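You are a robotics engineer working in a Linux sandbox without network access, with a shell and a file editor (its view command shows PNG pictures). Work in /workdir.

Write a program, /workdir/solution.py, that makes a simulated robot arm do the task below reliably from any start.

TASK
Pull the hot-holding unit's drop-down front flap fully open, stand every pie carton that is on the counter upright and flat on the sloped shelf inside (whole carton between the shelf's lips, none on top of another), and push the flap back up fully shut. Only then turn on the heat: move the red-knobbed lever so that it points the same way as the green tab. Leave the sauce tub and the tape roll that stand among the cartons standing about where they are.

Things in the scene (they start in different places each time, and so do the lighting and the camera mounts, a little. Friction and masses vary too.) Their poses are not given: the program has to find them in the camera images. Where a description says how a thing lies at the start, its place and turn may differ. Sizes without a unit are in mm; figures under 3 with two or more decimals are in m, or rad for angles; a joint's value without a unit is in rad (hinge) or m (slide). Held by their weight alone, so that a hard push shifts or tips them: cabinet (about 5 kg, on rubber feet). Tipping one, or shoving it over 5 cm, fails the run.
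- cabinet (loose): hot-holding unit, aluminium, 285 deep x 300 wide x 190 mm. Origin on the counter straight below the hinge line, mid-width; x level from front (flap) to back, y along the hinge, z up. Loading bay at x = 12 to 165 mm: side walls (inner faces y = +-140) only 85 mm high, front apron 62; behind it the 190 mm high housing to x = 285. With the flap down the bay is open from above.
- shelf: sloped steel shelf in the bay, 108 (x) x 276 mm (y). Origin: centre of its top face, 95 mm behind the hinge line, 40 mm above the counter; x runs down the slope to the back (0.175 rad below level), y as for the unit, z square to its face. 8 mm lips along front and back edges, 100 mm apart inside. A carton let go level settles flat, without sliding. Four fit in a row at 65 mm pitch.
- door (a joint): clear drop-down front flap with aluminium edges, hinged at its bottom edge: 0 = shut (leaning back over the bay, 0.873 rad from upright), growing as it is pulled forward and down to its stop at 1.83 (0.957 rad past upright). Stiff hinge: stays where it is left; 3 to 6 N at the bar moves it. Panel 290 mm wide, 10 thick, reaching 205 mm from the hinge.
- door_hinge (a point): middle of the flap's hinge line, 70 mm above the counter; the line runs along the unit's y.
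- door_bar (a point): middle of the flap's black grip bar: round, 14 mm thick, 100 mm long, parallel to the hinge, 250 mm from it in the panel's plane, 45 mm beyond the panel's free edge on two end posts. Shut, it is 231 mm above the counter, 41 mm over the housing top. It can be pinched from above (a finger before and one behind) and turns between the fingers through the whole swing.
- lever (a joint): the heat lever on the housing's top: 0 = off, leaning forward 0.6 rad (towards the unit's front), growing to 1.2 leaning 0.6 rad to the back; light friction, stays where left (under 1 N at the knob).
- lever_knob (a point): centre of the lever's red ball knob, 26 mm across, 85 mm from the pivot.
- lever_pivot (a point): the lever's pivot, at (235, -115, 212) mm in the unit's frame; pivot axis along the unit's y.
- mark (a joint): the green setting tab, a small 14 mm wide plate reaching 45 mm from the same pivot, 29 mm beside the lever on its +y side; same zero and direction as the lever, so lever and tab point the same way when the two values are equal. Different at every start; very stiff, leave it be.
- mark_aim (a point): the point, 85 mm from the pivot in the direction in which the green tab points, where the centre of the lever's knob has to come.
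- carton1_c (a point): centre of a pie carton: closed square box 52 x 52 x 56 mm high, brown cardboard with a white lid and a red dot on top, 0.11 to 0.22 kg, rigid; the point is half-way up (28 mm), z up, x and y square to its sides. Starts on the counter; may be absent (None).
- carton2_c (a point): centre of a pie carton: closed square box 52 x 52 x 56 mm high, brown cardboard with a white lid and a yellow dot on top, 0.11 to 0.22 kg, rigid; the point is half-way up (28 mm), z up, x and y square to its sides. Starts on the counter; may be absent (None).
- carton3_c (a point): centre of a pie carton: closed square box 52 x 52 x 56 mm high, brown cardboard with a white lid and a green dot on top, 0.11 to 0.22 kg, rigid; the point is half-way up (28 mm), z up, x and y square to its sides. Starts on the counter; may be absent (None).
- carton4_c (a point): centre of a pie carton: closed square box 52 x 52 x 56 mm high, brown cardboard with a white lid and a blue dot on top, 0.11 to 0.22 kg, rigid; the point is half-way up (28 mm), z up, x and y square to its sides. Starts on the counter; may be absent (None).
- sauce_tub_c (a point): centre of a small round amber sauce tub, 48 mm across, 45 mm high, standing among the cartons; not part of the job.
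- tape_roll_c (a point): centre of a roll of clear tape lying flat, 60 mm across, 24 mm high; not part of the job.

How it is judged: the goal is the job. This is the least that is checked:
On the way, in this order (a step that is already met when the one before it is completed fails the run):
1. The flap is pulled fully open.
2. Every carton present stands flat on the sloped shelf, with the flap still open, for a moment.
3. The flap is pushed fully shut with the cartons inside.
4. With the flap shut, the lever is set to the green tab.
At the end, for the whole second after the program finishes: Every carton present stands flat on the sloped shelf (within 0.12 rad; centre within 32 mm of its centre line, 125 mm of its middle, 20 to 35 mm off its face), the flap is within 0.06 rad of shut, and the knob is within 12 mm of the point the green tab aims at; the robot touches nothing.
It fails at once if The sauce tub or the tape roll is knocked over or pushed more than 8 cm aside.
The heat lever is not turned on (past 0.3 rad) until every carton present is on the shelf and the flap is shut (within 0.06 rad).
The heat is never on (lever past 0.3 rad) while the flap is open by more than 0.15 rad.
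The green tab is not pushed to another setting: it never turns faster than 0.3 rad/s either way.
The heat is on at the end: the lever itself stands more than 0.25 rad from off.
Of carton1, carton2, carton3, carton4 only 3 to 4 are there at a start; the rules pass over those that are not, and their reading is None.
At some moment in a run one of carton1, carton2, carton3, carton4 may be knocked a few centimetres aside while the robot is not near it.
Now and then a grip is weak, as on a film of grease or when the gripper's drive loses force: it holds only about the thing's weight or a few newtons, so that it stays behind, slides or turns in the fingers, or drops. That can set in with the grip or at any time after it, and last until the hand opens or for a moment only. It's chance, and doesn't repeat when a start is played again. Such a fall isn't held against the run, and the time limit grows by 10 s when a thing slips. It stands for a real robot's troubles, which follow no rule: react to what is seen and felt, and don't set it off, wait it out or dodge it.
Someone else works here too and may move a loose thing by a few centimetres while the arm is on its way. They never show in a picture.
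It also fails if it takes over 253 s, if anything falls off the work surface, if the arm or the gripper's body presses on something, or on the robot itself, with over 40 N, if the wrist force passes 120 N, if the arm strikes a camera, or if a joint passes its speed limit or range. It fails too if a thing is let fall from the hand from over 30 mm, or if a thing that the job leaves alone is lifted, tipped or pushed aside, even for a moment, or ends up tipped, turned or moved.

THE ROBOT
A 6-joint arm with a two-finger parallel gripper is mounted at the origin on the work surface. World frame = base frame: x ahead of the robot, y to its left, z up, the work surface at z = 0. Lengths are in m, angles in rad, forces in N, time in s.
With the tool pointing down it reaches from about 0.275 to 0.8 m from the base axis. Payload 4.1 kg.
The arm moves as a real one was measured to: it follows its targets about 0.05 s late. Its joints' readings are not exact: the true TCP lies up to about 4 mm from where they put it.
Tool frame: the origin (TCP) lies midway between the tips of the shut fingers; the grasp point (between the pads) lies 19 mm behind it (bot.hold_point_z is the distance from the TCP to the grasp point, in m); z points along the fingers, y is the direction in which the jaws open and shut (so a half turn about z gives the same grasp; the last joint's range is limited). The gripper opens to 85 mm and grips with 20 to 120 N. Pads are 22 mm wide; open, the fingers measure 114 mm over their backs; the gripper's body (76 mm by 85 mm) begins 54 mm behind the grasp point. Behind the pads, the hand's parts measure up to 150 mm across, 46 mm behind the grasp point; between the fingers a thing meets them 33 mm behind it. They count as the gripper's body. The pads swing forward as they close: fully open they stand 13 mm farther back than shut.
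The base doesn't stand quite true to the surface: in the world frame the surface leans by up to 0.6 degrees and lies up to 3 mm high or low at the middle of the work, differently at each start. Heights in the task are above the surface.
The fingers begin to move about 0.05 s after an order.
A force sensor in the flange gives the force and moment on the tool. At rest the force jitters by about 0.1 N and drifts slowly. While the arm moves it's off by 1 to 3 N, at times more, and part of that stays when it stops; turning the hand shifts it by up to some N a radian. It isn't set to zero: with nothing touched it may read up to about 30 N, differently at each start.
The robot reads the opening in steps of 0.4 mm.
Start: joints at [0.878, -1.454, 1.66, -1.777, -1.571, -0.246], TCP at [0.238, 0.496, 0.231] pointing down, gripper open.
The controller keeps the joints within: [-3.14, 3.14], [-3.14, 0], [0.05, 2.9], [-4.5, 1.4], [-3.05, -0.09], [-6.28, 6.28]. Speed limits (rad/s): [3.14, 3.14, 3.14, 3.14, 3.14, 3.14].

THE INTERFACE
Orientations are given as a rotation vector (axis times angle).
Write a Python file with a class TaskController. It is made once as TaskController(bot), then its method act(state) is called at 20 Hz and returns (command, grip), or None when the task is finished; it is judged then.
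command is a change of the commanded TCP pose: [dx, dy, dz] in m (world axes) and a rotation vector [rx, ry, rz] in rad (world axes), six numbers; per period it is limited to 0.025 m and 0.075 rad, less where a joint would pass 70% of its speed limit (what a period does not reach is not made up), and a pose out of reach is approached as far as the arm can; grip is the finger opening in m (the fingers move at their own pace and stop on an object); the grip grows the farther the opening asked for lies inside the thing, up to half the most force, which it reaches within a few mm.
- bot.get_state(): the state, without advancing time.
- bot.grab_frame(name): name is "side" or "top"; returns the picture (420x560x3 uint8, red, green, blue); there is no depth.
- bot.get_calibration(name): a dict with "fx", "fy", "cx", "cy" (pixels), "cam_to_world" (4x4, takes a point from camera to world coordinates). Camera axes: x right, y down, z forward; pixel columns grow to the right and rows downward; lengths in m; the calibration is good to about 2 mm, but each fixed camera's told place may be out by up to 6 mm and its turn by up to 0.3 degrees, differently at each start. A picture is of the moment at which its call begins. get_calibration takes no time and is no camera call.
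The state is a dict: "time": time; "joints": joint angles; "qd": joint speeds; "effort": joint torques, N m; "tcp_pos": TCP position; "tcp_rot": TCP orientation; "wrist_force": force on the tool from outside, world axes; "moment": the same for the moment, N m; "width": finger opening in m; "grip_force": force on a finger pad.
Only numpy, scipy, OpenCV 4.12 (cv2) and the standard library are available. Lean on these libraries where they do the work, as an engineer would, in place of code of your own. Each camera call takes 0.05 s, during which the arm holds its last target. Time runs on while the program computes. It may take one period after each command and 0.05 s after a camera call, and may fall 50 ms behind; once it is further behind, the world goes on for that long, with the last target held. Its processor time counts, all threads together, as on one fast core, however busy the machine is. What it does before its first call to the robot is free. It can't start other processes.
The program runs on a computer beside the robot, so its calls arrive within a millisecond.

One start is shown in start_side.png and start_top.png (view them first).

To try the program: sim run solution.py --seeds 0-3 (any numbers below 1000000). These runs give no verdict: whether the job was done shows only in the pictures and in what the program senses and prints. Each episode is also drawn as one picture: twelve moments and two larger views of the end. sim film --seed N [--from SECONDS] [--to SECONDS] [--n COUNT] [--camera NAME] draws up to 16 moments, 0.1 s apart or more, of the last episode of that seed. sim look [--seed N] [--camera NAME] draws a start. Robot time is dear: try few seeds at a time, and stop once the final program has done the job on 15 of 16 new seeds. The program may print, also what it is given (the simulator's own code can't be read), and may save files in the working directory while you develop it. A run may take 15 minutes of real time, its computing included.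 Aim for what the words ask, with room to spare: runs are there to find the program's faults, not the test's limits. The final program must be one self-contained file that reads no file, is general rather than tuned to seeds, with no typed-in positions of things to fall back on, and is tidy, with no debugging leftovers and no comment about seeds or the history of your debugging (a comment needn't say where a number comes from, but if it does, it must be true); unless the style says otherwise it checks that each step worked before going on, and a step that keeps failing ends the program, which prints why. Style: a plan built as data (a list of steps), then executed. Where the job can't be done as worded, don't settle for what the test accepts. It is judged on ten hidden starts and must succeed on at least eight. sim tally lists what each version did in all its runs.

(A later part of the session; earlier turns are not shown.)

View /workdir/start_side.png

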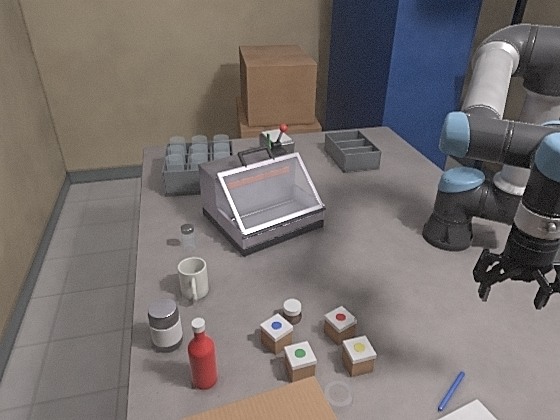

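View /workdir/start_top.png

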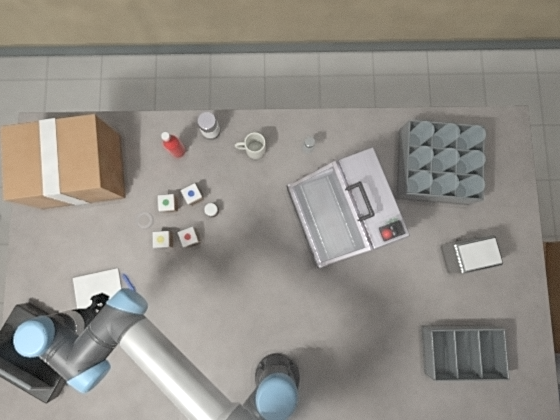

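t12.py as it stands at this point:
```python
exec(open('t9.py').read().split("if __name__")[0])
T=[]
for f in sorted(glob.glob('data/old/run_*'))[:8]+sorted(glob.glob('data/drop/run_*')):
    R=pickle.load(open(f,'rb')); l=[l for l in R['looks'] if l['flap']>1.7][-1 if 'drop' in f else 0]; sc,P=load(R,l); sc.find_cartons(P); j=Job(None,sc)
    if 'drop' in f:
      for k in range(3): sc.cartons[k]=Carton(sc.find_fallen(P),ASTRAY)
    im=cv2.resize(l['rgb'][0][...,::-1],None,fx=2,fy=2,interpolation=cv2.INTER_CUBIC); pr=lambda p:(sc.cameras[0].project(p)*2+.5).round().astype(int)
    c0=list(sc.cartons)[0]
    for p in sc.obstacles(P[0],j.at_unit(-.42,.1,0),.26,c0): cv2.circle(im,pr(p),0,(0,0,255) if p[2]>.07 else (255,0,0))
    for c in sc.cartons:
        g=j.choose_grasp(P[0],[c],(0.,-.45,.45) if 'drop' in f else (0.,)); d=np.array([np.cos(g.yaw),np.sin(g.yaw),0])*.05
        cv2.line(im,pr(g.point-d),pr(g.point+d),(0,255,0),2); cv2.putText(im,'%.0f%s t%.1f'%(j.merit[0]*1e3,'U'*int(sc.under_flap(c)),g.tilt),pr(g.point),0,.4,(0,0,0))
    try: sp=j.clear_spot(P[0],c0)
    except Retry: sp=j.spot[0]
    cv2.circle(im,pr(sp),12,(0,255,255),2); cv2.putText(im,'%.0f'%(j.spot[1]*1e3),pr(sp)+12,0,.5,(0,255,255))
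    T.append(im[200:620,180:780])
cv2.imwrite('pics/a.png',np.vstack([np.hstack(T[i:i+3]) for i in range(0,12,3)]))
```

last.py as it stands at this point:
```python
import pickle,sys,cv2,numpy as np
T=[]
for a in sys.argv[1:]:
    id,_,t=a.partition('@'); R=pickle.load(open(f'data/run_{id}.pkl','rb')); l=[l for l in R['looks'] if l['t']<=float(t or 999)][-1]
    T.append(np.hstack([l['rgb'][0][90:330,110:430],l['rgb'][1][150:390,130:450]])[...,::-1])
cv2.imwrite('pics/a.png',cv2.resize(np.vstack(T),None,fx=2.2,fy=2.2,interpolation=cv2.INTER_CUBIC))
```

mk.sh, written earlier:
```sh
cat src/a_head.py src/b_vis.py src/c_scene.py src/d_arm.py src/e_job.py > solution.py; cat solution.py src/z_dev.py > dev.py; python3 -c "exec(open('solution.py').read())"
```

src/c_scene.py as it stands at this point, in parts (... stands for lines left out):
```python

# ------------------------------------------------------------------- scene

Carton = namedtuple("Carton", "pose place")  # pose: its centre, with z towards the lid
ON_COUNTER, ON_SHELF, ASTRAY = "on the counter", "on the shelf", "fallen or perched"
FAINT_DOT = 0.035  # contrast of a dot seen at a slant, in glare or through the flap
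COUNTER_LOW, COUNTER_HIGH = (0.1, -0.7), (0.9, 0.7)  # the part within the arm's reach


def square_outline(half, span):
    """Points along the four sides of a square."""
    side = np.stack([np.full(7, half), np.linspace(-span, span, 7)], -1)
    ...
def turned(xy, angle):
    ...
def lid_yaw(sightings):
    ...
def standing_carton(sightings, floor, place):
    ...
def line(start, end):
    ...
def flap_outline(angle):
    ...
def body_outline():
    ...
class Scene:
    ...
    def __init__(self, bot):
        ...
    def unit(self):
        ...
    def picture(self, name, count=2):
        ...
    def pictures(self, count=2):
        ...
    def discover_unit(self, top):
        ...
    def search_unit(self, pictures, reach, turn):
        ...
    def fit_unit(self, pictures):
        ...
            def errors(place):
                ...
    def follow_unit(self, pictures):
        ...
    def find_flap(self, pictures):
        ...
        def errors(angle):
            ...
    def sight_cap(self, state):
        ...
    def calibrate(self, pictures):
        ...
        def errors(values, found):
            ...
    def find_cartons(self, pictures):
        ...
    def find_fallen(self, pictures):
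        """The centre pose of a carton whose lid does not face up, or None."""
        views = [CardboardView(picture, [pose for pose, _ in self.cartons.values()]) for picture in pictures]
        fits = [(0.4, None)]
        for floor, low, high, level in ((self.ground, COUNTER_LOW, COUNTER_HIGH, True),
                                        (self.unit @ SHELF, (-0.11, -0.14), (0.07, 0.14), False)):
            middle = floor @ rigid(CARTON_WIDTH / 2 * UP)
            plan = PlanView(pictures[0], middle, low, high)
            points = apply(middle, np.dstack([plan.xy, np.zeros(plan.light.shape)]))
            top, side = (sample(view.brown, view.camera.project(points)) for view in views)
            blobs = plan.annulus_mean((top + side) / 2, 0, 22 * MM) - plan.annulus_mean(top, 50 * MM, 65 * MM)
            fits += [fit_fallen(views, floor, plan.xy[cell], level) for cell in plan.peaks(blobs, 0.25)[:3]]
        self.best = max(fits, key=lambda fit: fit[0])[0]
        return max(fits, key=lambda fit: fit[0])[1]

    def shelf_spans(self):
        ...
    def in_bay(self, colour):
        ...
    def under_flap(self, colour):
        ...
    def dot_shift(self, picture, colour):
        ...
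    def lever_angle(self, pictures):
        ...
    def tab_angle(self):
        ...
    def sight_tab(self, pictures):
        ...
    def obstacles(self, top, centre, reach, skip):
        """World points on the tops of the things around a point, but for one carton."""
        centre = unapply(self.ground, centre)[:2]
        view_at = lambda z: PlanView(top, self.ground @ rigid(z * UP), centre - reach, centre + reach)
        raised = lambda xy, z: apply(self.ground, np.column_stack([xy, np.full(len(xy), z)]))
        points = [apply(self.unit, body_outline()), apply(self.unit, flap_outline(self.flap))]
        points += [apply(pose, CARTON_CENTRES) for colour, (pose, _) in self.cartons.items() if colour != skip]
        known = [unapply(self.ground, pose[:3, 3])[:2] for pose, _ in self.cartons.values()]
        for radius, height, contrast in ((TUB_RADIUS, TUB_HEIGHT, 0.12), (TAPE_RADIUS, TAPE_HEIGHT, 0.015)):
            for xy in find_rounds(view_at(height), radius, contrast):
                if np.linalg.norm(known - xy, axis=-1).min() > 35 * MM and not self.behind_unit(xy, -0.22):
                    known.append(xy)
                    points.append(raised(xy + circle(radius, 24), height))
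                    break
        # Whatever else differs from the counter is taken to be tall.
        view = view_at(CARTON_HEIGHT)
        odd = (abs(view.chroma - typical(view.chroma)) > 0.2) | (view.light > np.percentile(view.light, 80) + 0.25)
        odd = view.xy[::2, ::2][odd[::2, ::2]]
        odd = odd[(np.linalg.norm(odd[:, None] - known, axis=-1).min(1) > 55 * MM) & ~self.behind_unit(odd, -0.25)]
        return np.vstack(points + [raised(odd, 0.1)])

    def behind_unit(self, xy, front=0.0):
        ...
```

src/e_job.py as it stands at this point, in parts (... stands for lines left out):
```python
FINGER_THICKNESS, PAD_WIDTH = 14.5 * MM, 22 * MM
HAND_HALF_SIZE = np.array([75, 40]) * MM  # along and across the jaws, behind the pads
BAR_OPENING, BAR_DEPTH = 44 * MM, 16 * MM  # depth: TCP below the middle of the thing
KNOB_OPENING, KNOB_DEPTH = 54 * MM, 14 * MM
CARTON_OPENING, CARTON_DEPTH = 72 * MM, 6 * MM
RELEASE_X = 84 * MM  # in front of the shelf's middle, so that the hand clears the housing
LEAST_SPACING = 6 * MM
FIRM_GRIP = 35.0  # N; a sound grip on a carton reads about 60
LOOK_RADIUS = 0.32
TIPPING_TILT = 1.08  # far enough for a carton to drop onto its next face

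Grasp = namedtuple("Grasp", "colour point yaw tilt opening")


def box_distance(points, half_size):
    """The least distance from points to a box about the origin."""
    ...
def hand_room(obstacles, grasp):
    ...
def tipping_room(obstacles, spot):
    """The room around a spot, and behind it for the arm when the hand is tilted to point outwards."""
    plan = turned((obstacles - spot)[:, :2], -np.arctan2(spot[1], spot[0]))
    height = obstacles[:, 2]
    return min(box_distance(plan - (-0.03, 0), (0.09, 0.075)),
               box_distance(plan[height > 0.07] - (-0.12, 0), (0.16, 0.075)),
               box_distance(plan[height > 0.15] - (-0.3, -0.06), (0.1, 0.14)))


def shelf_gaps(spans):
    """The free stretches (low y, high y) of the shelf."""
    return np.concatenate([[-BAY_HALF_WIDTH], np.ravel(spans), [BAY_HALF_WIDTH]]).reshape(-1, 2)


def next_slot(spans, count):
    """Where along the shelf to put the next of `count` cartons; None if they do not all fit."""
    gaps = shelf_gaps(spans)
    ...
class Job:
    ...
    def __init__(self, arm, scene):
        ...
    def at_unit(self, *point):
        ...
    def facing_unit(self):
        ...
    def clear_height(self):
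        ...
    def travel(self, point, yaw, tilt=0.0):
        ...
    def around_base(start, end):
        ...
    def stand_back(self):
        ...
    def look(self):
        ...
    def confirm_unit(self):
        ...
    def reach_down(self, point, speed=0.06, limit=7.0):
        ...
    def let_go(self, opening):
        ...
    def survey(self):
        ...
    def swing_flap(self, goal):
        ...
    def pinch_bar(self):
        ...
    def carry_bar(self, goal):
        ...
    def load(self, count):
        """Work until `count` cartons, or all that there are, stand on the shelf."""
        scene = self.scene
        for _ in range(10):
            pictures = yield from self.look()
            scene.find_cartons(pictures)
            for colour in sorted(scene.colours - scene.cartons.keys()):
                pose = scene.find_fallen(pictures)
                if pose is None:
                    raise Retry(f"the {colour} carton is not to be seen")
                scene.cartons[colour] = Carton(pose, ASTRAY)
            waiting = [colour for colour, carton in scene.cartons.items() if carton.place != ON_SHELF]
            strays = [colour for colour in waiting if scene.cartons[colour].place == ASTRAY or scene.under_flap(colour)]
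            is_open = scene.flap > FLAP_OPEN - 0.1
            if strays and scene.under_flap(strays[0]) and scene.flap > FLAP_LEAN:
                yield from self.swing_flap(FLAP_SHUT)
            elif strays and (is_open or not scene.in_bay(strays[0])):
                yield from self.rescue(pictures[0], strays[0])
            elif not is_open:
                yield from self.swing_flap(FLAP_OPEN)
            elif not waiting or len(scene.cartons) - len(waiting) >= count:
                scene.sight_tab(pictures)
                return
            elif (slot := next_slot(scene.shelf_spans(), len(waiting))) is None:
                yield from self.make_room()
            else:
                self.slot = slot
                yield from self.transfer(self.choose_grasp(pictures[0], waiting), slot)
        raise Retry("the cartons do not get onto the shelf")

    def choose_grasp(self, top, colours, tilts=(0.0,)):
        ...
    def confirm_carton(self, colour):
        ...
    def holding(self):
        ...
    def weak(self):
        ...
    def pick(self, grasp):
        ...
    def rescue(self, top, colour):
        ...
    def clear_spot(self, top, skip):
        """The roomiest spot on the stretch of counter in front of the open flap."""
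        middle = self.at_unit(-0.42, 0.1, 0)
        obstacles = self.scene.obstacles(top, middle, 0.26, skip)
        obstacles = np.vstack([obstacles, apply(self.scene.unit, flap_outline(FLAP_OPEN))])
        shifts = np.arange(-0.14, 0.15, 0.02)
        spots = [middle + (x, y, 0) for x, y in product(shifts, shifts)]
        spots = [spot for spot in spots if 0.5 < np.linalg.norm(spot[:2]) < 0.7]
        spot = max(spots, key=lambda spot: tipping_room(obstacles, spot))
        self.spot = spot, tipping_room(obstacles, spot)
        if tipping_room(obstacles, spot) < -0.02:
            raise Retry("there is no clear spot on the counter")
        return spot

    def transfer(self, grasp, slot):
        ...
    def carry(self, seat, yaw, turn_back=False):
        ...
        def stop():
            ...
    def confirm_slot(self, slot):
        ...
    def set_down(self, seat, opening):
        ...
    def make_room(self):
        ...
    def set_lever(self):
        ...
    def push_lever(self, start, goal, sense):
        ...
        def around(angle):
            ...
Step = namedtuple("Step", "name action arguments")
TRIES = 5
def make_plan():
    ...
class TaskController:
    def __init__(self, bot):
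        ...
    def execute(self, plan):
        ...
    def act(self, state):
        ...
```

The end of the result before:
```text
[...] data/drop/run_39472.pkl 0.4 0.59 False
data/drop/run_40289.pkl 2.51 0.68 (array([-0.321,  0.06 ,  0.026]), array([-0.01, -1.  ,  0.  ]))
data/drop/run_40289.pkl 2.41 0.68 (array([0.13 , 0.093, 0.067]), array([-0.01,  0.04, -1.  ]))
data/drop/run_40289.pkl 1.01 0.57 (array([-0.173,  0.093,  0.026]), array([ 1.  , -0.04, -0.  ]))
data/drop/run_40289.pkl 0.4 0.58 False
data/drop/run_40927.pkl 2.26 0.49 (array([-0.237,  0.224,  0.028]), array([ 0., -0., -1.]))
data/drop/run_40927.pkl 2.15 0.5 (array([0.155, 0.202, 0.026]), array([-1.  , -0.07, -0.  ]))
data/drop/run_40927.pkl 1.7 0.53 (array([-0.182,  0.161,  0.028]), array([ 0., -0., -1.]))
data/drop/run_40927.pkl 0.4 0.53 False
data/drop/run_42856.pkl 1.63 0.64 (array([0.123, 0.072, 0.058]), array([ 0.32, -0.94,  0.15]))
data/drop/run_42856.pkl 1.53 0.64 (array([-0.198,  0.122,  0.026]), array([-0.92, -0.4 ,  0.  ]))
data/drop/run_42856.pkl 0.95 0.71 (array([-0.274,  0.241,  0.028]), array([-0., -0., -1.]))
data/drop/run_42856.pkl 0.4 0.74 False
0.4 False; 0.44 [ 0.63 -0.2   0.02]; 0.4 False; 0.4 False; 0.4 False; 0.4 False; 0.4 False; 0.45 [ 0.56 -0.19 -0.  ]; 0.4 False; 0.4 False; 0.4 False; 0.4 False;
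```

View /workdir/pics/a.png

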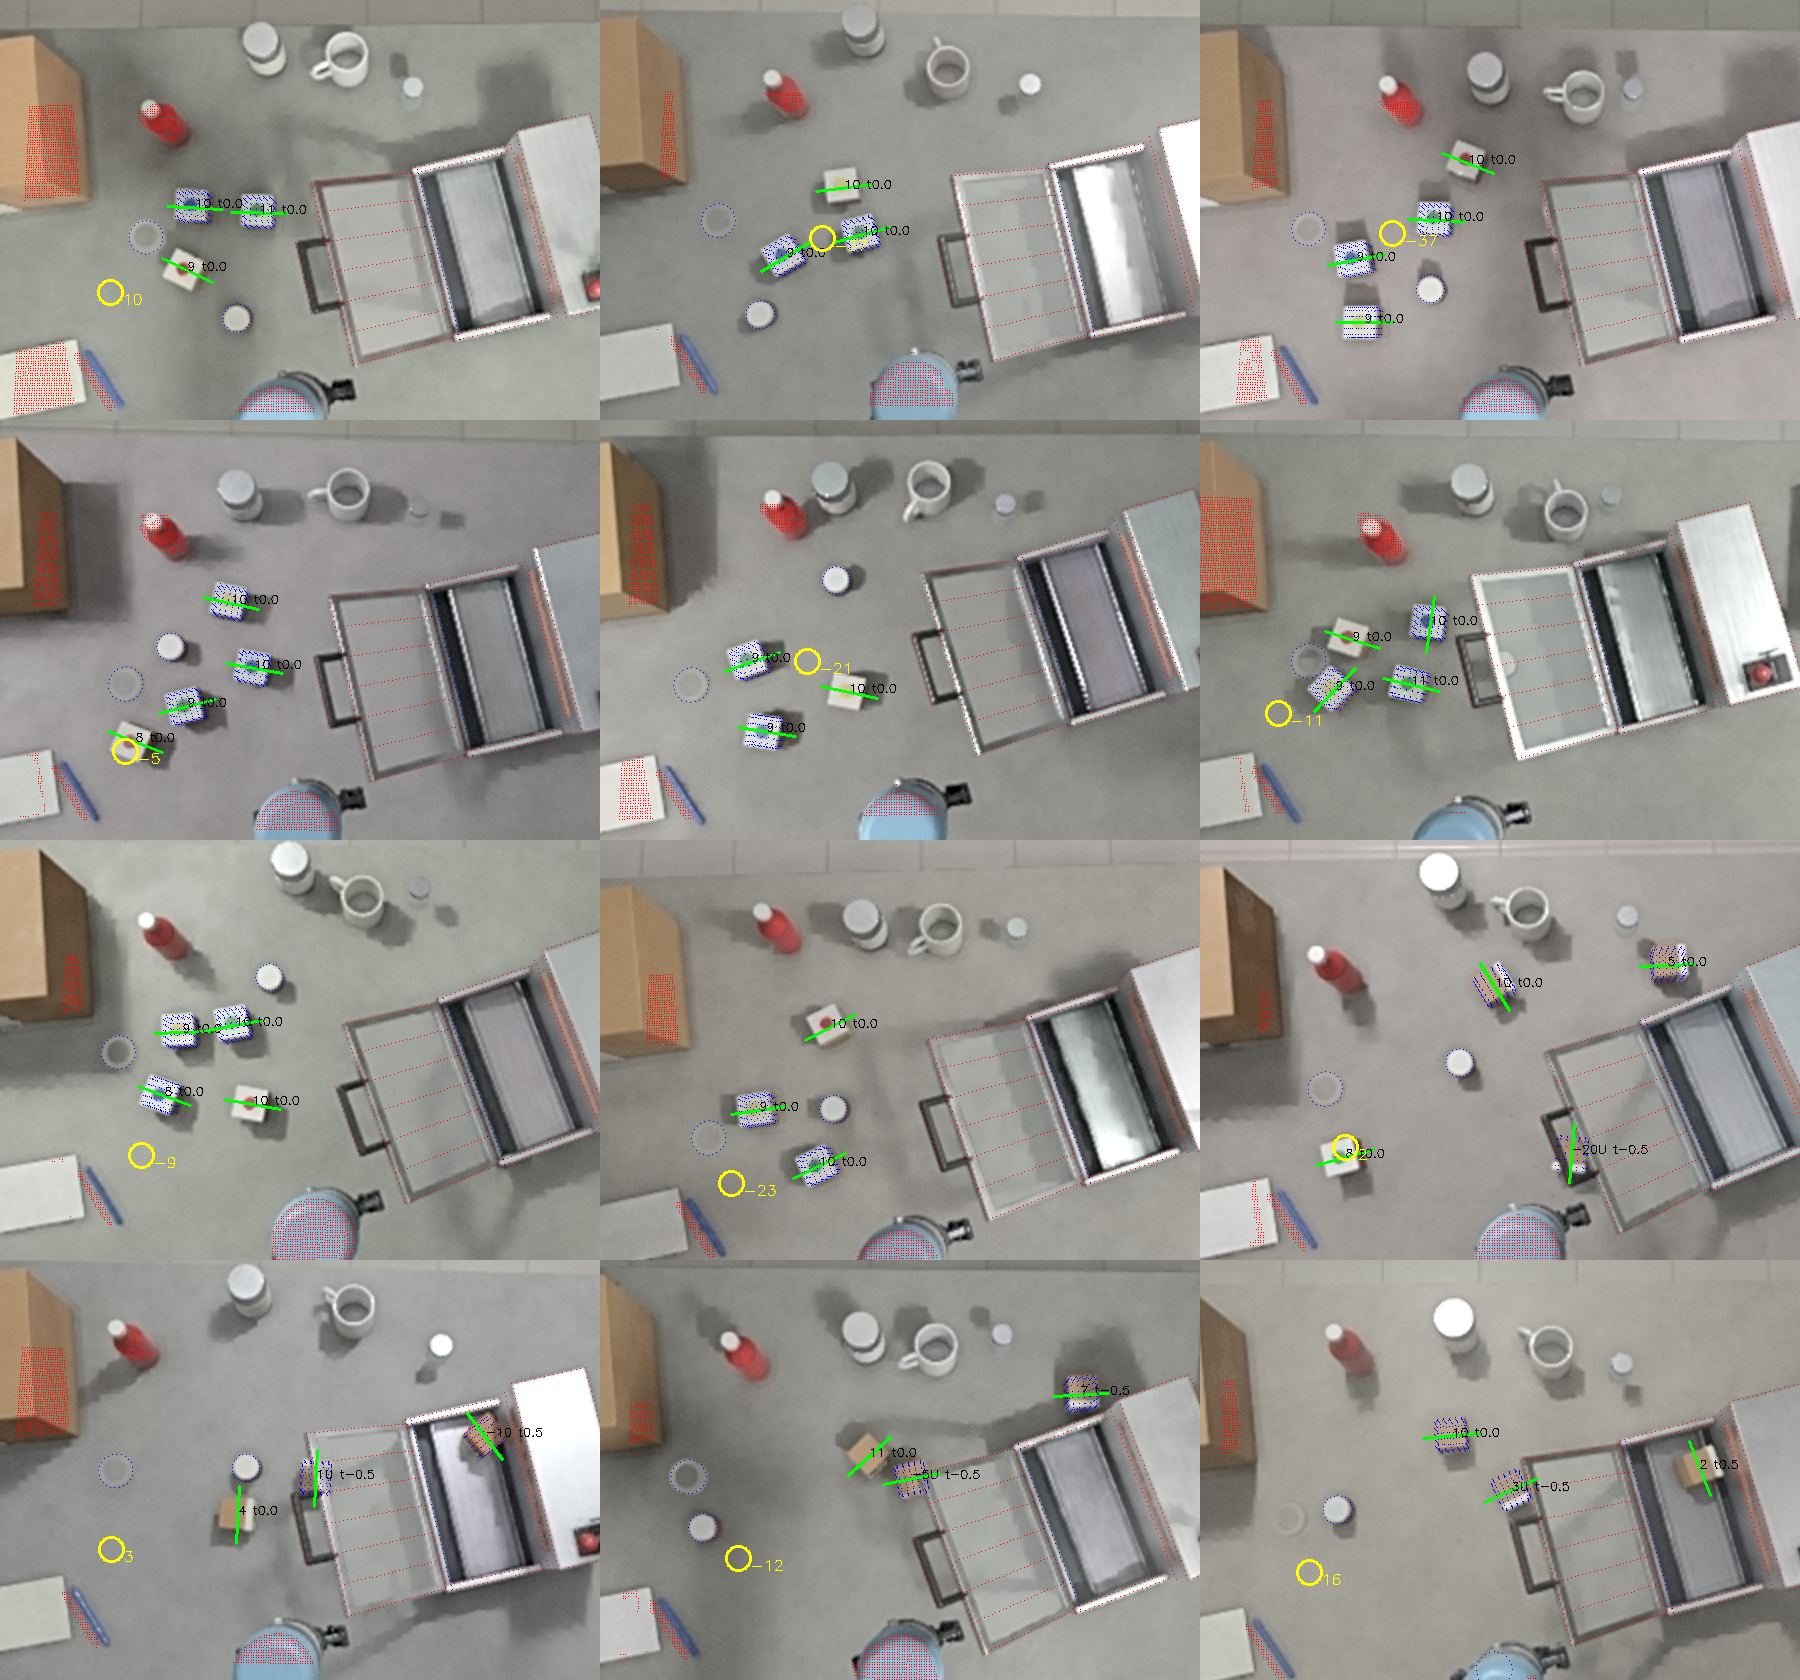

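```bash
cd /workdir; python3 - <<'E'
s=open('src/c_scene.py').read()
s=s.replace("fits = [(0.4, None)]","fits = [(0.6, None)]")
s=s.replace('''        odd = view.xy[::2, ::2][odd[::2, ::2]]
        odd = odd[(np.linalg.norm(odd[:, None] - known, axis=-1).min(1) > 55 * MM) & ~self.behind_unit(odd, -0.25)]
''','''        odd = cv2.morphologyEx(odd.astype(np.uint8), cv2.MORPH_OPEN, np.ones((11, 11))) > 0
        odd = view.xy[::2, ::2][odd[::2, ::2]]
        unknown = np.linalg.norm(odd[:, None] - known, axis=-1).min(1) > 55 * MM
        odd = odd[unknown & ~self.behind_unit(odd, -0.25) & (np.linalg.norm(odd, axis=1) > LOOK_RADIUS + 0.02)]
''').replace("        # Whatever else differs from the counter is taken to be tall.","        # Any other bulky thing that differs from the counter, and is not the arm, is taken to be tall.")
s=s.replace("FAINT_DOT = ","LOOK_RADIUS = 0.32  # how far from the base the hand stays during a look\nFAINT_DOT = ")
open('src/c_scene.py','w').write(s)
s=open('src/e_job.py').read()
s=s.replace("LOOK_RADIUS = 0.32\n","")
a=s.index("    height = obstacles[:, 2]\n"); b=s.index("\n\ndef shelf_gaps")
s=s[:a]+'''    parts = ((0.0, (0, 0), (0.045, 0.06)),  # carton and fingers: underside, middle, half size
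             (0.03, (-0.06, 0), (0.05, 0.075)),  # hand
             (0.07, (-0.16, 0), (0.1, 0.06)),  # wrist
             (0.15, (-0.3, -0.06), (0.08, 0.13)))  # end of the forearm
    return min(box_distance(plan[obstacles[:, 2] > underside] - middle, half) for underside, middle, half in parts)
'''+s[b:]
s=s.replace('''            is_open =''','''            if len(strays) < len(waiting):
                waiting_first = [colour for colour in waiting if colour not in strays]
                strays = [colour for colour in strays if scene.in_bay(colour)]
            is_open =''') if False else s
a=s.index("            waiting = [colour for colour, carton"); b=s.index("            if strays and scene.under_flap")
s=s[:a]+'''            waiting = [colour for colour, carton in scene.cartons.items() if carton.place != ON_SHELF]
            ready = [colour for colour in waiting
                     if scene.cartons[colour].place == ON_COUNTER and not scene.under_flap(colour)]
            # Strays wait until the counter has been cleared for them, unless they block the shelf.
            strays = [colour for colour in waiting if scene.in_bay(colour)] or ([] if ready else waiting)
            is_open = scene.flap > FLAP_OPEN - 0.1
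'''+s[b:]
s=s.replace("self.choose_grasp(pictures[0], waiting), slot","self.choose_grasp(pictures[0], ready), slot")
s=s.replace("if tipping_room(obstacles, spot) < -0.02:","if tipping_room(obstacles, spot) < 0:")
open('src/e_job.py','w').write(s)
E
sh mk.sh; python3 t12.py; time sim run drop.py --seeds 11,20,21,23
```

```text
seed 11: ran (161.05 s, 5.3 s of it while the program computed)
  peaks (forces smoothed over 0.04 s; joint_speed as a share of its limit): {'wrist_N': 16.17, 'joint_speed': 0.7}; upsets: ['carton4 knocked at 21.6 s']
  printed:
    id 38662
    0.2 b(594,340,-0.06) g(583,225,-0.03) r(481,351,-0.45) slot 0 touch 0.0
    7.5 flap 0.094 [ 0.513  -0.076  -1.3568]
    20.8 flap 1.830 [ 0.51   -0.0772 -1.3457]
    20.8 b(602,341,-0.06) g(591,225,-0.04) r(490,351,-0.46) slot 0 touch 0.0
    34.4 b(659,355,-0.05) gS(-12,85,-0.02) r(490,351,-0.46) slot 83 touch 1.1
    41.0 s, load carton 2: the fingers got no firm hold of the red carton
    43.2 b(659,355,-0.05) gS(-12,85,-0.01) r(490,352,-0.46) slot 1 touch 1.1
    56.3 b(659,355,-0.05) gS(-12,85,-0.01) rS(-11,3,-0.00) slot 1 touch 1.2
    63.2 DROP at [-0.336  0.207  0.187]
    64.4 s, load carton 3: the carton slipped from the fingers
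    66.4 gS(-12,85,-0.01) rS(-11,3,-0.00) slot -82 touch 1.2
      fallen 1.18 (array([-0.183,  0.113,  0.026]), array([-0.47, -0.88,  0.  ]))
    80.3 flap 0.000 [ 0.51   -0.0772 -1.3457]
    80.3 gS(-12,85,-0.01) rS(-12,3,-0.00) slot -82 touch 1.2
      fallen 1.69 (array([-0.183,  0.113,  0.026]), array([-0.52, -0.86,  0.  ]))
      spot (array([ 0.45372173,  0.49451789, -0.0031731 ]), np.float64(0.019960955556882945)) (np.float64(0.011430753642532016), Grasp(colour='blue', point=array([0.57932864, 0.12652888, 0.01716799]), yaw=np.float64(-0.5422081029171875), tilt=0.0, opening=0.07200000000000001))
    87.2 s, load carton 3: the fingers got no firm hold of the blue carton
    89.2 gS(-12,85,-0.02) rS(-12,3,-0.00) slot -82 touch 1.2
      fallen 1.69 (array([-0.184,  0.113,  0.026]), array([-0.5 , -0.87,  0.  ]))
      spot (array([ 0.45372173,  0.49451789, -0.0031731 ]), np.float64(0.019960955556882945)) (np.float64(0.011413424361952387), Grasp(colour='blue', point=array([0.57923791, 0.12711057, 0.01716716]), yaw=np.float64(-0.517905863950445), tilt=0.0, opening=0.07200000000000001))
    108.5 b(433,475,-0.74) gS(-12,85,-0.02) rS(-12,3,-0.00) slot -82 touch 31.4
    121.9 flap 1.830 [ 0.51   -0.0772 -1.3457]
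    121.9 b(433,475,-0.74) gS(-12,85,-0.01) rS(-11,3,-0.00) slot -82 touch 31.4
    136.0 bS(-11,-80,-0.00) gS(-12,85,-0.01) rS(-12,3,-0.00) slot -82 touch 0.6
    150.1 flap 0.000 [ 0.51   -0.0772 -1.3457]
    150.1 bS(-11,-80,0.00) gS(-12,85,-0.01) rS(-12,3,-0.00) slot -82 touch 0.6
    tab 0.922 [0.918 0.92  0.924 0.923]
    150.1 lever 0.092
    159.3 lever 0.904
    Done.
seed 20: ran (92.49 s, 2.59 s of it while the program computed)
  peaks (forces smoothed over 0.04 s; joint_speed as a share of its limit): {'wrist_N': 15.94, 'joint_speed': 0.47}; upsets: ['carton1 was moved 26 mm at 22.9 s']
  printed:
    id 40927
    0.2 b(383,251,-0.27) g(499,332,0.15) r(597,302,0.42) slot 0 touch 0.0
    7.4 flap 0.107 [ 0.47   -0.1284 -1.2441]
    20.7 flap 1.833 [ 0.4671 -0.1296 -1.225 ]
    20.7 b(385,254,-0.27) g(500,335,0.13) r(598,304,0.41) slot 0 touch 0.0
    33.9 bS(-11,85,-0.01) g(500,335,0.14) r(576,320,0.41) slot 83 touch 2.7
    41.8 DROP at [0.038 0.026 0.17 ]
    46.0 bS(-11,85,-0.01) g(500,335,0.14) rS(13,5,-0.24) slot 1 touch 28.0
    52.5 s, load carton 3: the fingers got no firm hold of the green carton
    54.6 bS(-11,85,-0.01) g(501,336,0.12) rS(13,5,-0.24) slot -83 touch 28.0
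    68.2 bS(-11,85,-0.00) gS(-10,-82,-0.01) rS(13,5,-0.23) slot -83 touch -0.1
    81.9 flap 0.003 [ 0.4671 -0.1296 -1.225 ]
    81.9 bS(-11,85,0.01) gS(-10,-82,-0.00) rS(13,5,-0.24) slot -83 touch -0.1
    tab 0.753 [0.735 0.737 0.769 0.77 ]
    81.9 lever 0.060
    90.8 lever 0.764
    Done.
seed 21: ran (48.82 s, 3.77 s of it while the program computed)
  peaks (forces smoothed over 0.04 s; joint_speed as a share of its limit): {'wrist_N': 14.54, 'joint_speed': 0.42}; upsets: ['carton1 knocked at 37.6 s']
  printed:
    id 42856
    0.2 b(542,309,-0.09) g(632,276,0.27) r(474,223,-0.52) slot 0 touch 0.0
    7.7 flap 0.067 [ 0.4895 -0.1286 -1.3294]
    21.3 flap 1.836 [ 0.4913 -0.1305 -1.3299]
    21.3 b(536,299,-0.09) g(625,267,0.27) r(467,213,-0.52) slot 0 touch 0.0
    34.6 b(536,299,-0.09) g(625,267,0.27) rS(-10,83,-0.01) slot 83 touch 2.1
    41.5 DROP at [-0.266  0.179  0.271]
    42.7 s, load carton 2: the carton slipped from the fingers
    44.2 b(536,299,-0.09) rS(23,114,-0.01) slot 0 touch 2.1
      fallen 0.60 False
    44.2 s, load carton 2: the green carton is not to be seen
      fallen 0.60 False
    44.2 s, load carton 2: the green carton is not to be seen
      fallen 0.60 False
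    44.2 s, load carton 2: the green carton is not to be seen
      fallen 0.60 False
    44.2 s, load carton 2: the green carton is not to be seen
    Stopped: could not load carton 2 in 5 tries.
seed 23: ran (146.55 s, 6.4 s of it while the program computed)
  peaks (forces smoothed over 0.04 s; joint_speed as a share of its limit): {'wrist_N': 15.35, 'joint_speed': 0.7}; upsets: ['carton1 was moved 27 mm at 1.4 s', 'carton4 knocked at 30.6 s']
  printed:
    id 40289
    0.2 b(475,239,0.07) r(440,393,-0.16) y(578,364,-0.31) slot 0 touch 0.0
    7.5 flap 0.063 [ 0.5051 -0.0826 -1.3301]
    7.5 flap 0.054 [ 0.5032 -0.0826 -1.3251]
    21.0 flap 1.834 [ 0.5032 -0.0826 -1.3251]
    21.0 b(473,241,0.08) r(459,412,-0.15) y(575,366,-0.31) slot 0 touch 0.0
    27.9 DROP at [-0.059  0.071  0.219]
    29.1 s, load carton 1: the carton slipped from the fingers
    31.1 r(459,412,-0.15) y(575,366,-0.31) slot 83 touch 0.0
      fallen 2.29 (array([0.124, 0.049, 0.063]), array([-0.01,  0.13, -0.99]))
      spot (array([0.35804099, 0.48913488, 0.00112929]), np.float64(0.024033820058850214)) (np.float64(0.007248625487513784), Grasp(colour='blue', point=array([ 0.58126116, -0.19127004,  0.05848364]), yaw=np.float64(0.21876096498566855), tilt=-0.45, opening=0.07200000000000001))
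    48.6 r(459,412,-0.15) y(575,366,-0.31) slot 83 touch 27.8
      fallen 2.31 (array([-0.603, -0.004,  0.028]), array([ 0., -0., -1.]))
    55.3 s, load carton 1: the fingers got no firm hold of the yellow carton
    57.6 r(459,412,-0.15) y(575,366,-0.32) slot 83 touch 27.8
      fallen 2.31 (array([-0.603, -0.005,  0.028]), array([ 0., -0., -1.]))
    71.5 r(459,412,-0.15) yS(-12,84,0.01) slot 83 touch 2.0
      fallen 2.31 (array([-0.603, -0.004,  0.028]), array([ 0., -0., -1.]))
      fallen 2.32 (array([-0.603, -0.005,  0.028]), array([ 0., -0., -1.]))
    86.2 rS(-11,2,-0.01) yS(-12,84,0.02) slot 1 touch 2.2
      fallen 2.33 (array([-0.603, -0.005,  0.028]), array([ 0., -0., -1.]))
      spot (array([0.35804099, 0.48913488, 0.00112929]), np.float64(0.042760016914015486)) (np.float64(0.00793531085394663), Grasp(colour='blue', point=array([0.35209437, 0.50105331, 0.02298171]), yaw=np.float64(-1.2657073183046743), tilt=0.0, opening=0.07200000000000001))
    103.4 bfallen or perched(341,511,0.21) rS(-11,2,-0.01) yS(-12,84,0.02) slot 1 touch 32.0
      tight (np.float64(-0.011983030484613588), Grasp(colour='blue', point=array([0.34082904, 0.51126749, 0.01318315]), yaw=np.float64(0.2130006606425512), tilt=-0.45, opening=0.07200000000000001))
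      spot (array([0.45804099, 0.48913488, 0.00112929]), np.float64(0.022630600789962242)) (np.float64(-0.011983030484613588), Grasp(colour='blue', point=array([0.34082904, 0.51126749, 0.01318315]), yaw=np.float64(0.2130006606425512), tilt=-0.45, opening=0.07200000000000001))
    109.8 s, load carton 2: the fingers got no firm hold of the blue carton
    112.3 bfallen or perched(341,511,0.18) rS(-11,2,-0.01) yS(-12,84,0.02) slot 1 touch 32.0
      tight (np.float64(-0.011539378340751045), Grasp(colour='blue', point=array([0.34081288, 0.51121286, 0.0131848 ]), yaw=np.float64(0.18231893817877087), tilt=0.0, opening=0.07200000000000001))
      spot (array([0.45804099, 0.48913488, 0.00112929]), np.float64(0.022630600789962242)) (np.float64(-0.011539378340751045), Grasp(colour='blue', point=array([0.34081288, 0.51121286, 0.0131848 ]), yaw=np.float64(0.18231893817877087), tilt=0.0, opening=0.07200000000000001))
    118.6 s, load carton 2: the fingers got no firm hold of the blue carton
    121.0 bfallen or perched(341,511,0.18) rS(-11,2,-0.01) yS(-12,84,0.02) slot 1 touch 32.0
      tight (np.float64(-0.01149006730676664), Grasp(colour='blue', point=array([0.3408255 , 0.51123724, 0.01318958]), yaw=np.float64(0.17915795912450405), tilt=0.0, opening=0.07200000000000001))
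      spot (array([0.45804099, 0.48913488, 0.00112929]), np.float64(0.022630600789962242)) (np.float64(-0.01149006730676664), Grasp(colour='blue', point=array([0.3408255 , 0.51123724, 0.01318958]), yaw=np.float64(0.17915795912450405), tilt=0.0, opening=0.07200000000000001))
    127.3 s, load carton 2: the fingers got no firm hold of the blue carton
    129.7 bfallen or perched(341,511,0.19) rS(-11,2,-0.01) yS(-12,84,0.02) slot 1 touch 32.0
      tight (np.float64(-0.011689877611235312), Grasp(colour='blue', point=array([0.34079141, 0.51122267, 0.01315099]), yaw=np.float64(0.1934736426351702), tilt=-0.45, opening=0.07200000000000001))
      spot (array([0.45804099, 0.48913488, 0.00112929]), np.float64(0.022630600789962242)) (np.float64(-0.011689877611235312), Grasp(colour='blue', point=array([0.34079141, 0.51122267, 0.01315099]), yaw=np.float64(0.1934736426351702), tilt=-0.45, opening=0.07200000000000001))
    136.2 s, load carton 2: the fingers got no firm hold of the blue carton
    138.7 bfallen or perched(341,511,0.21) rS(-11,2,-0.01) yS(-12,84,0.02) slot 1 touch 32.0
      tight (np.float64(-0.013781625844571673), Grasp(colour='blue', point=array([0.34082944, 0.5112343 , 0.01321065]), yaw=np.float64(0.2148766623923286), tilt=-0.45, opening=0.07200000000000001))
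      spot (array([0.45804099, 0.48913488, 0.00112929]), np.float64(0.022630600789962242)) (np.float64(-0.013781625844571673), Grasp(colour='blue', point=array([0.34082944, 0.5112343 , 0.01321065]), yaw=np.float64(0.2148766623923286), tilt=-0.45, opening=0.07200000000000001))
    145.1 s, load carton 2: the fingers got no firm hold of the blue carton
    Stopped: could not load carton 2 in 5 tries.
seed 11 drawn, picture: /workdir/pics/film_50_11.png
seed 20 drawn, picture: /workdir/pics/film_50_20.png
seed 21 drawn, picture: /workdir/pics/film_50_21.png
seed 23 drawn, picture: /workdir/pics/film_50_23.png
4 run

real	4m14.551s
user	0m0.043s
sys	0m0.004s
```

```bash
cd /workdir; python3 last.py 42856 40289@104 40927@50; python3 - <<'E'
import pickle,numpy as np
np.set_printoptions(suppress=True,linewidth=200)
for id in('38662','40289','40927'):
    L=pickle.load(open(f'data/run_{id}.pkl','rb'))['log']
    for l in L:
        if abs(l['qd']).max()>1.9: print(id,round(l['time'],2),l['where'],l['qd'].round(1),l['joints'].round(2),(l['tcp_pos']).round(3))
    for i,l in enumerate(L[:-1]):
        if l['where'].endswith('pick/grip/step') and 'let_go' in L[i+1]['where']: print(id,l['time'],[round(m['grip_force']) for m in L[i-8:i+2]],round(l['width'],4))
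E
```

View /workdir/pics/a.png

```text
38662 98.97 load/rescue/move/step [-0.1  0.2  0.8 -1.9  0.3  0. ] [ 0.57 -1.27  2.   -2.88 -1.43 -3.36] [0.454 0.495 0.136]
38662 99.03 load/rescue/move/step [-0.1  0.3  0.7 -1.9  0.3  0.1] [ 0.56 -1.26  2.04 -2.97 -1.41 -3.36] [0.454 0.495 0.131]
38662 99.08 load/rescue/move/step [-0.1  0.4  0.7 -2.   0.3  0.1] [ 0.56 -1.24  2.07 -3.07 -1.4  -3.35] [0.454 0.495 0.127]
38662 99.12 load/rescue/move/step [-0.1  0.5  0.6 -2.   0.3  0.1] [ 0.55 -1.22  2.11 -3.17 -1.39 -3.35] [0.454 0.495 0.122]
38662 99.17 load/rescue/move/step [-0.1  0.6  0.5 -2.   0.3  0.1] [ 0.54 -1.2   2.13 -3.27 -1.37 -3.35] [0.454 0.495 0.117]
38662 99.22 load/rescue/move/step [-0.1  0.7  0.5 -2.   0.3  0.1] [ 0.54 -1.17  2.16 -3.37 -1.36 -3.34] [0.454 0.495 0.112]
38662 99.28 load/rescue/move/step [-0.1  0.7  0.4 -2.1  0.3  0.1] [ 0.53 -1.13  2.18 -3.47 -1.35 -3.33] [0.454 0.495 0.108]
38662 99.33 load/rescue/move/step [-0.1  0.8  0.3 -2.1  0.3  0.2] [ 0.53 -1.09  2.2  -3.58 -1.33 -3.33] [0.454 0.495 0.103]
38662 99.38 load/rescue/move/step [-0.1  0.9  0.2 -2.1  0.2  0.2] [ 0.52 -1.05  2.21 -3.68 -1.32 -3.32] [0.454 0.495 0.098]
38662 103.17 load/rescue/move/step [ 0.2 -1.1 -0.2  2.2 -0.3 -0.2] [ 0.49 -0.97  2.33 -3.89 -1.29 -3.33] [0.426 0.464 0.064]
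38662 103.22 load/rescue/move/step [ 0.2 -1.  -0.3  2.2 -0.3 -0.1] [ 0.5  -1.03  2.32 -3.78 -1.3  -3.34] [0.428 0.466 0.07 ]
38662 103.28 load/rescue/move/step [ 0.2 -1.  -0.4  2.2 -0.3 -0.1] [ 0.5  -1.08  2.3  -3.67 -1.32 -3.35] [0.429 0.468 0.077]
38662 103.33 load/rescue/move/step [ 0.2 -0.9 -0.5  2.2 -0.3 -0.1] [ 0.51 -1.12  2.28 -3.56 -1.33 -3.35] [0.431 0.469 0.083]
38662 103.38 load/rescue/move/step [ 0.2 -0.8 -0.6  2.2 -0.3 -0.1] [ 0.52 -1.16  2.26 -3.45 -1.35 -3.36] [0.432 0.47  0.089]
38662 103.42 load/rescue/move/step [ 0.2 -0.7 -0.6  2.2 -0.3 -0.1] [ 0.53 -1.2   2.23 -3.34 -1.36 -3.36] [0.433 0.472 0.095]
38662 103.47 load/rescue/move/step [ 0.2 -0.6 -0.7  2.2 -0.3 -0.1] [ 0.53 -1.23  2.19 -3.23 -1.38 -3.37] [0.435 0.473 0.101]
38662 103.53 load/rescue/move/step [ 0.2 -0.5 -0.8  2.2 -0.3 -0. ] [ 0.54 -1.26  2.16 -3.12 -1.39 -3.37] [0.436 0.475 0.107]
38662 103.58 load/rescue/move/step [ 0.2 -0.3 -0.9  2.2 -0.3 -0. ] [ 0.55 -1.28  2.11 -3.01 -1.41 -3.37] [0.438 0.476 0.114]
38662 103.62 load/rescue/move/step [ 0.2 -0.2 -1.   2.2 -0.3 -0. ] [ 0.56 -1.29  2.07 -2.9  -1.42 -3.37] [0.439 0.478 0.12 ]
38662 103.67 load/rescue/move/step [ 0.2 -0.1 -1.1  2.2 -0.3  0. ] [ 0.56 -1.3   2.02 -2.79 -1.44 -3.37] [0.441 0.48  0.127]
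38662 103.72 load/rescue/move/step [ 0.2 -0.  -1.1  2.2 -0.3  0. ] [ 0.57 -1.3   1.96 -2.68 -1.46 -3.37] [0.442 0.481 0.134]
38662 103.78 load/rescue/move/step [ 0.1  0.1 -1.2  2.2 -0.3  0. ] [ 0.58 -1.3   1.9  -2.58 -1.47 -3.37] [0.444 0.483 0.141]
38662 103.83 load/rescue/move/step [ 0.1  0.2 -1.3  2.1 -0.3  0. ] [ 0.59 -1.3   1.84 -2.47 -1.49 -3.37] [0.445 0.484 0.148]
38662 103.88 load/rescue/move/step [ 0.1  0.3 -1.3  2.1 -0.3  0.1] [ 0.59 -1.29  1.78 -2.36 -1.5  -3.37] [0.447 0.486 0.156]
38662 103.92 load/rescue/move/step [ 0.1  0.4 -1.4  2.1 -0.3  0.1] [ 0.6  -1.27  1.71 -2.26 -1.51 -3.36] [0.448 0.488 0.163]
38662 103.97 load/rescue/move/step [ 0.1  0.4 -1.4  2.  -0.3  0.1] [ 0.61 -1.25  1.64 -2.15 -1.53 -3.36] [0.449 0.489 0.17 ]
38662 40.1083 [0, 0, 0, 62, 62, 62, 63, 36, 23, 21] 0.0516
38662 86.3 [0, 3, 62, 62, 62, 62, 63, 19, 6, 5] 0.052
40289 95.17 load/rescue/move/step [-0.1  0.3  0.8 -2.   0.3  0. ] [ 0.64 -1.42  2.18 -2.9  -1.4  -0.25] [0.358 0.489 0.141]
40289 95.22 load/rescue/move/step [-0.1  0.4  0.7 -2.   0.3  0. ] [ 0.63 -1.4   2.22 -3.   -1.39 -0.25] [0.358 0.489 0.136]
40289 95.28 load/rescue/move/step [-0.1  0.5  0.7 -2.1  0.3  0.1] [ 0.62 -1.38  2.25 -3.1  -1.37 -0.25] [0.358 0.489 0.131]
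40289 95.33 load/rescue/move/step [-0.2  0.6  0.6 -2.1  0.3  0.1] [ 0.62 -1.36  2.28 -3.21 -1.36 -0.24] [0.358 0.489 0.126]
40289 95.38 load/rescue/move/step [-0.2  0.7  0.6 -2.2  0.3  0.1] [ 0.61 -1.32  2.31 -3.31 -1.34 -0.24] [0.358 0.489 0.122]
40289 95.42 load/rescue/move/step [-0.1  0.8  0.5 -2.2  0.3  0.1] [ 0.6  -1.29  2.34 -3.42 -1.32 -0.23] [0.358 0.489 0.117]
40289 95.47 load/rescue/move/step [-0.1  0.9  0.4 -2.2  0.3  0.1] [ 0.59 -1.25  2.36 -3.53 -1.31 -0.23] [0.358 0.489 0.112]
40289 95.53 load/rescue/move/step [-0.1  1.   0.3 -2.2  0.3  0.2] [ 0.59 -1.2   2.38 -3.64 -1.29 -0.22] [0.358 0.489 0.107]
40289 95.58 load/rescue/move/step [-0.1  1.1  0.2 -2.2  0.3  0.2] [ 0.58 -1.15  2.4  -3.75 -1.28 -0.21] [0.358 0.489 0.103]
40289 95.62 load/rescue/move/step [-0.1  1.1  0.2 -2.   0.3  0.2] [ 0.57 -1.09  2.41 -3.86 -1.26 -0.2 ] [0.358 0.489 0.098]
40289 99.58 load/rescue/move/step [ 0.2 -1.2 -0.1  1.9 -0.3 -0.1] [ 0.52 -0.95  2.52 -4.14 -1.21 -0.22] [0.333 0.455 0.058]
40289 99.62 load/rescue/move/step [ 0.2 -1.3 -0.2  2.2 -0.3 -0.1] [ 0.53 -1.01  2.52 -4.04 -1.23 -0.23] [0.334 0.456 0.064]
40289 99.67 load/rescue/move/step [ 0.2 -1.2 -0.2  2.2 -0.3 -0.1] [ 0.54 -1.07  2.51 -3.93 -1.25 -0.24] [0.335 0.458 0.069]
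40289 99.72 load/rescue/move/step [ 0.2 -1.1 -0.3  2.2 -0.3 -0.1] [ 0.55 -1.13  2.49 -3.82 -1.26 -0.24] [0.337 0.459 0.075]
40289 99.78 load/rescue/move/step [ 0.2 -1.  -0.4  2.2 -0.3 -0.1] [ 0.56 -1.18  2.48 -3.71 -1.28 -0.25] [0.338 0.461 0.08 ]
40289 99.83 load/rescue/move/step [ 0.2 -1.  -0.5  2.2 -0.3 -0.1] [ 0.57 -1.23  2.46 -3.6  -1.3  -0.25] [0.339 0.462 0.086]
40289 99.88 load/rescue/move/step [ 0.2 -0.9 -0.6  2.2 -0.3 -0.1] [ 0.58 -1.28  2.43 -3.49 -1.31 -0.26] [0.34  0.463 0.091]
40289 99.92 load/rescue/move/step [ 0.2 -0.8 -0.6  2.2 -0.4 -0.1] [ 0.59 -1.32  2.4  -3.38 -1.33 -0.26] [0.341 0.465 0.097]
40289 99.97 load/rescue/move/step [ 0.2 -0.6 -0.7  2.2 -0.4 -0. ] [ 0.6  -1.36  2.37 -3.27 -1.35 -0.26] [0.342 0.466 0.103]
40289 100.03 load/rescue/move/step [ 0.2 -0.5 -0.8  2.2 -0.4 -0. ] [ 0.6  -1.39  2.33 -3.16 -1.37 -0.26] [0.343 0.468 0.109]
40289 100.08 load/rescue/move/step [ 0.2 -0.4 -0.9  2.2 -0.4 -0. ] [ 0.61 -1.41  2.29 -3.05 -1.38 -0.27] [0.345 0.47  0.115]
40289 100.12 load/rescue/move/step [ 0.2 -0.3 -1.   2.2 -0.4  0. ] [ 0.62 -1.43  2.24 -2.94 -1.4  -0.26] [0.346 0.471 0.121]
40289 100.17 load/rescue/move/step [ 0.2 -0.2 -1.   2.2 -0.4  0. ] [ 0.63 -1.44  2.19 -2.83 -1.42 -0.26] [0.347 0.473 0.128]
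40289 100.22 load/rescue/move/step [ 0.2 -0.1 -1.1  2.1 -0.4  0. ] [ 0.64 -1.45  2.14 -2.72 -1.44 -0.26] [0.348 0.475 0.135]
40289 100.28 load/rescue/move/step [ 0.2  0.  -1.1  2.1 -0.3  0.1] [ 0.65 -1.45  2.08 -2.61 -1.46 -0.26] [0.35  0.476 0.142]
40289 100.33 load/rescue/move/step [ 0.2  0.1 -1.2  2.  -0.3  0.1] [ 0.66 -1.44  2.02 -2.51 -1.47 -0.26] [0.351 0.478 0.149]
40289 100.38 load/rescue/move/step [ 0.2  0.2 -1.2  2.  -0.3  0.1] [ 0.67 -1.43  1.96 -2.41 -1.49 -0.25] [0.352 0.48  0.156]
40289 100.42 load/rescue/move/step [ 0.2  0.3 -1.2  1.9 -0.3  0.1] [ 0.68 -1.42  1.9  -2.31 -1.5  -0.25] [0.353 0.481 0.163]
40289 100.47 load/rescue/move/step [ 0.1  0.4 -1.3  1.9 -0.3  0.1] [ 0.69 -1.4   1.84 -2.22 -1.52 -0.25] [0.355 0.483 0.17 ]
40289 54.3583 [0, 0, 0, 63, 63, 63, 63, 34, 9, 7] 0.052
40289 108.8917 [0, 0, 0, 0, 0, 0, 0, 0, 0, 0] 0.0439
40289 117.625 [0, 0, 0, 0, 0, 0, 0, 0, 0, 0] 0.0439
40289 126.3167 [0, 0, 0, 0, 0, 0, 0, 0, 0, 0] 0.0439
40289 135.2333 [0, 0, 0, 0, 0, 0, 0, 0, 0, 0] 0.0439
40289 144.1833 [0, 0, 0, 0, 0, 0, 0, 0, 0, 0] 0.0439
40927 51.5917 [0, 0, 5, 62, 62, 62, 63, 63, 36, 33] 0.0516
```

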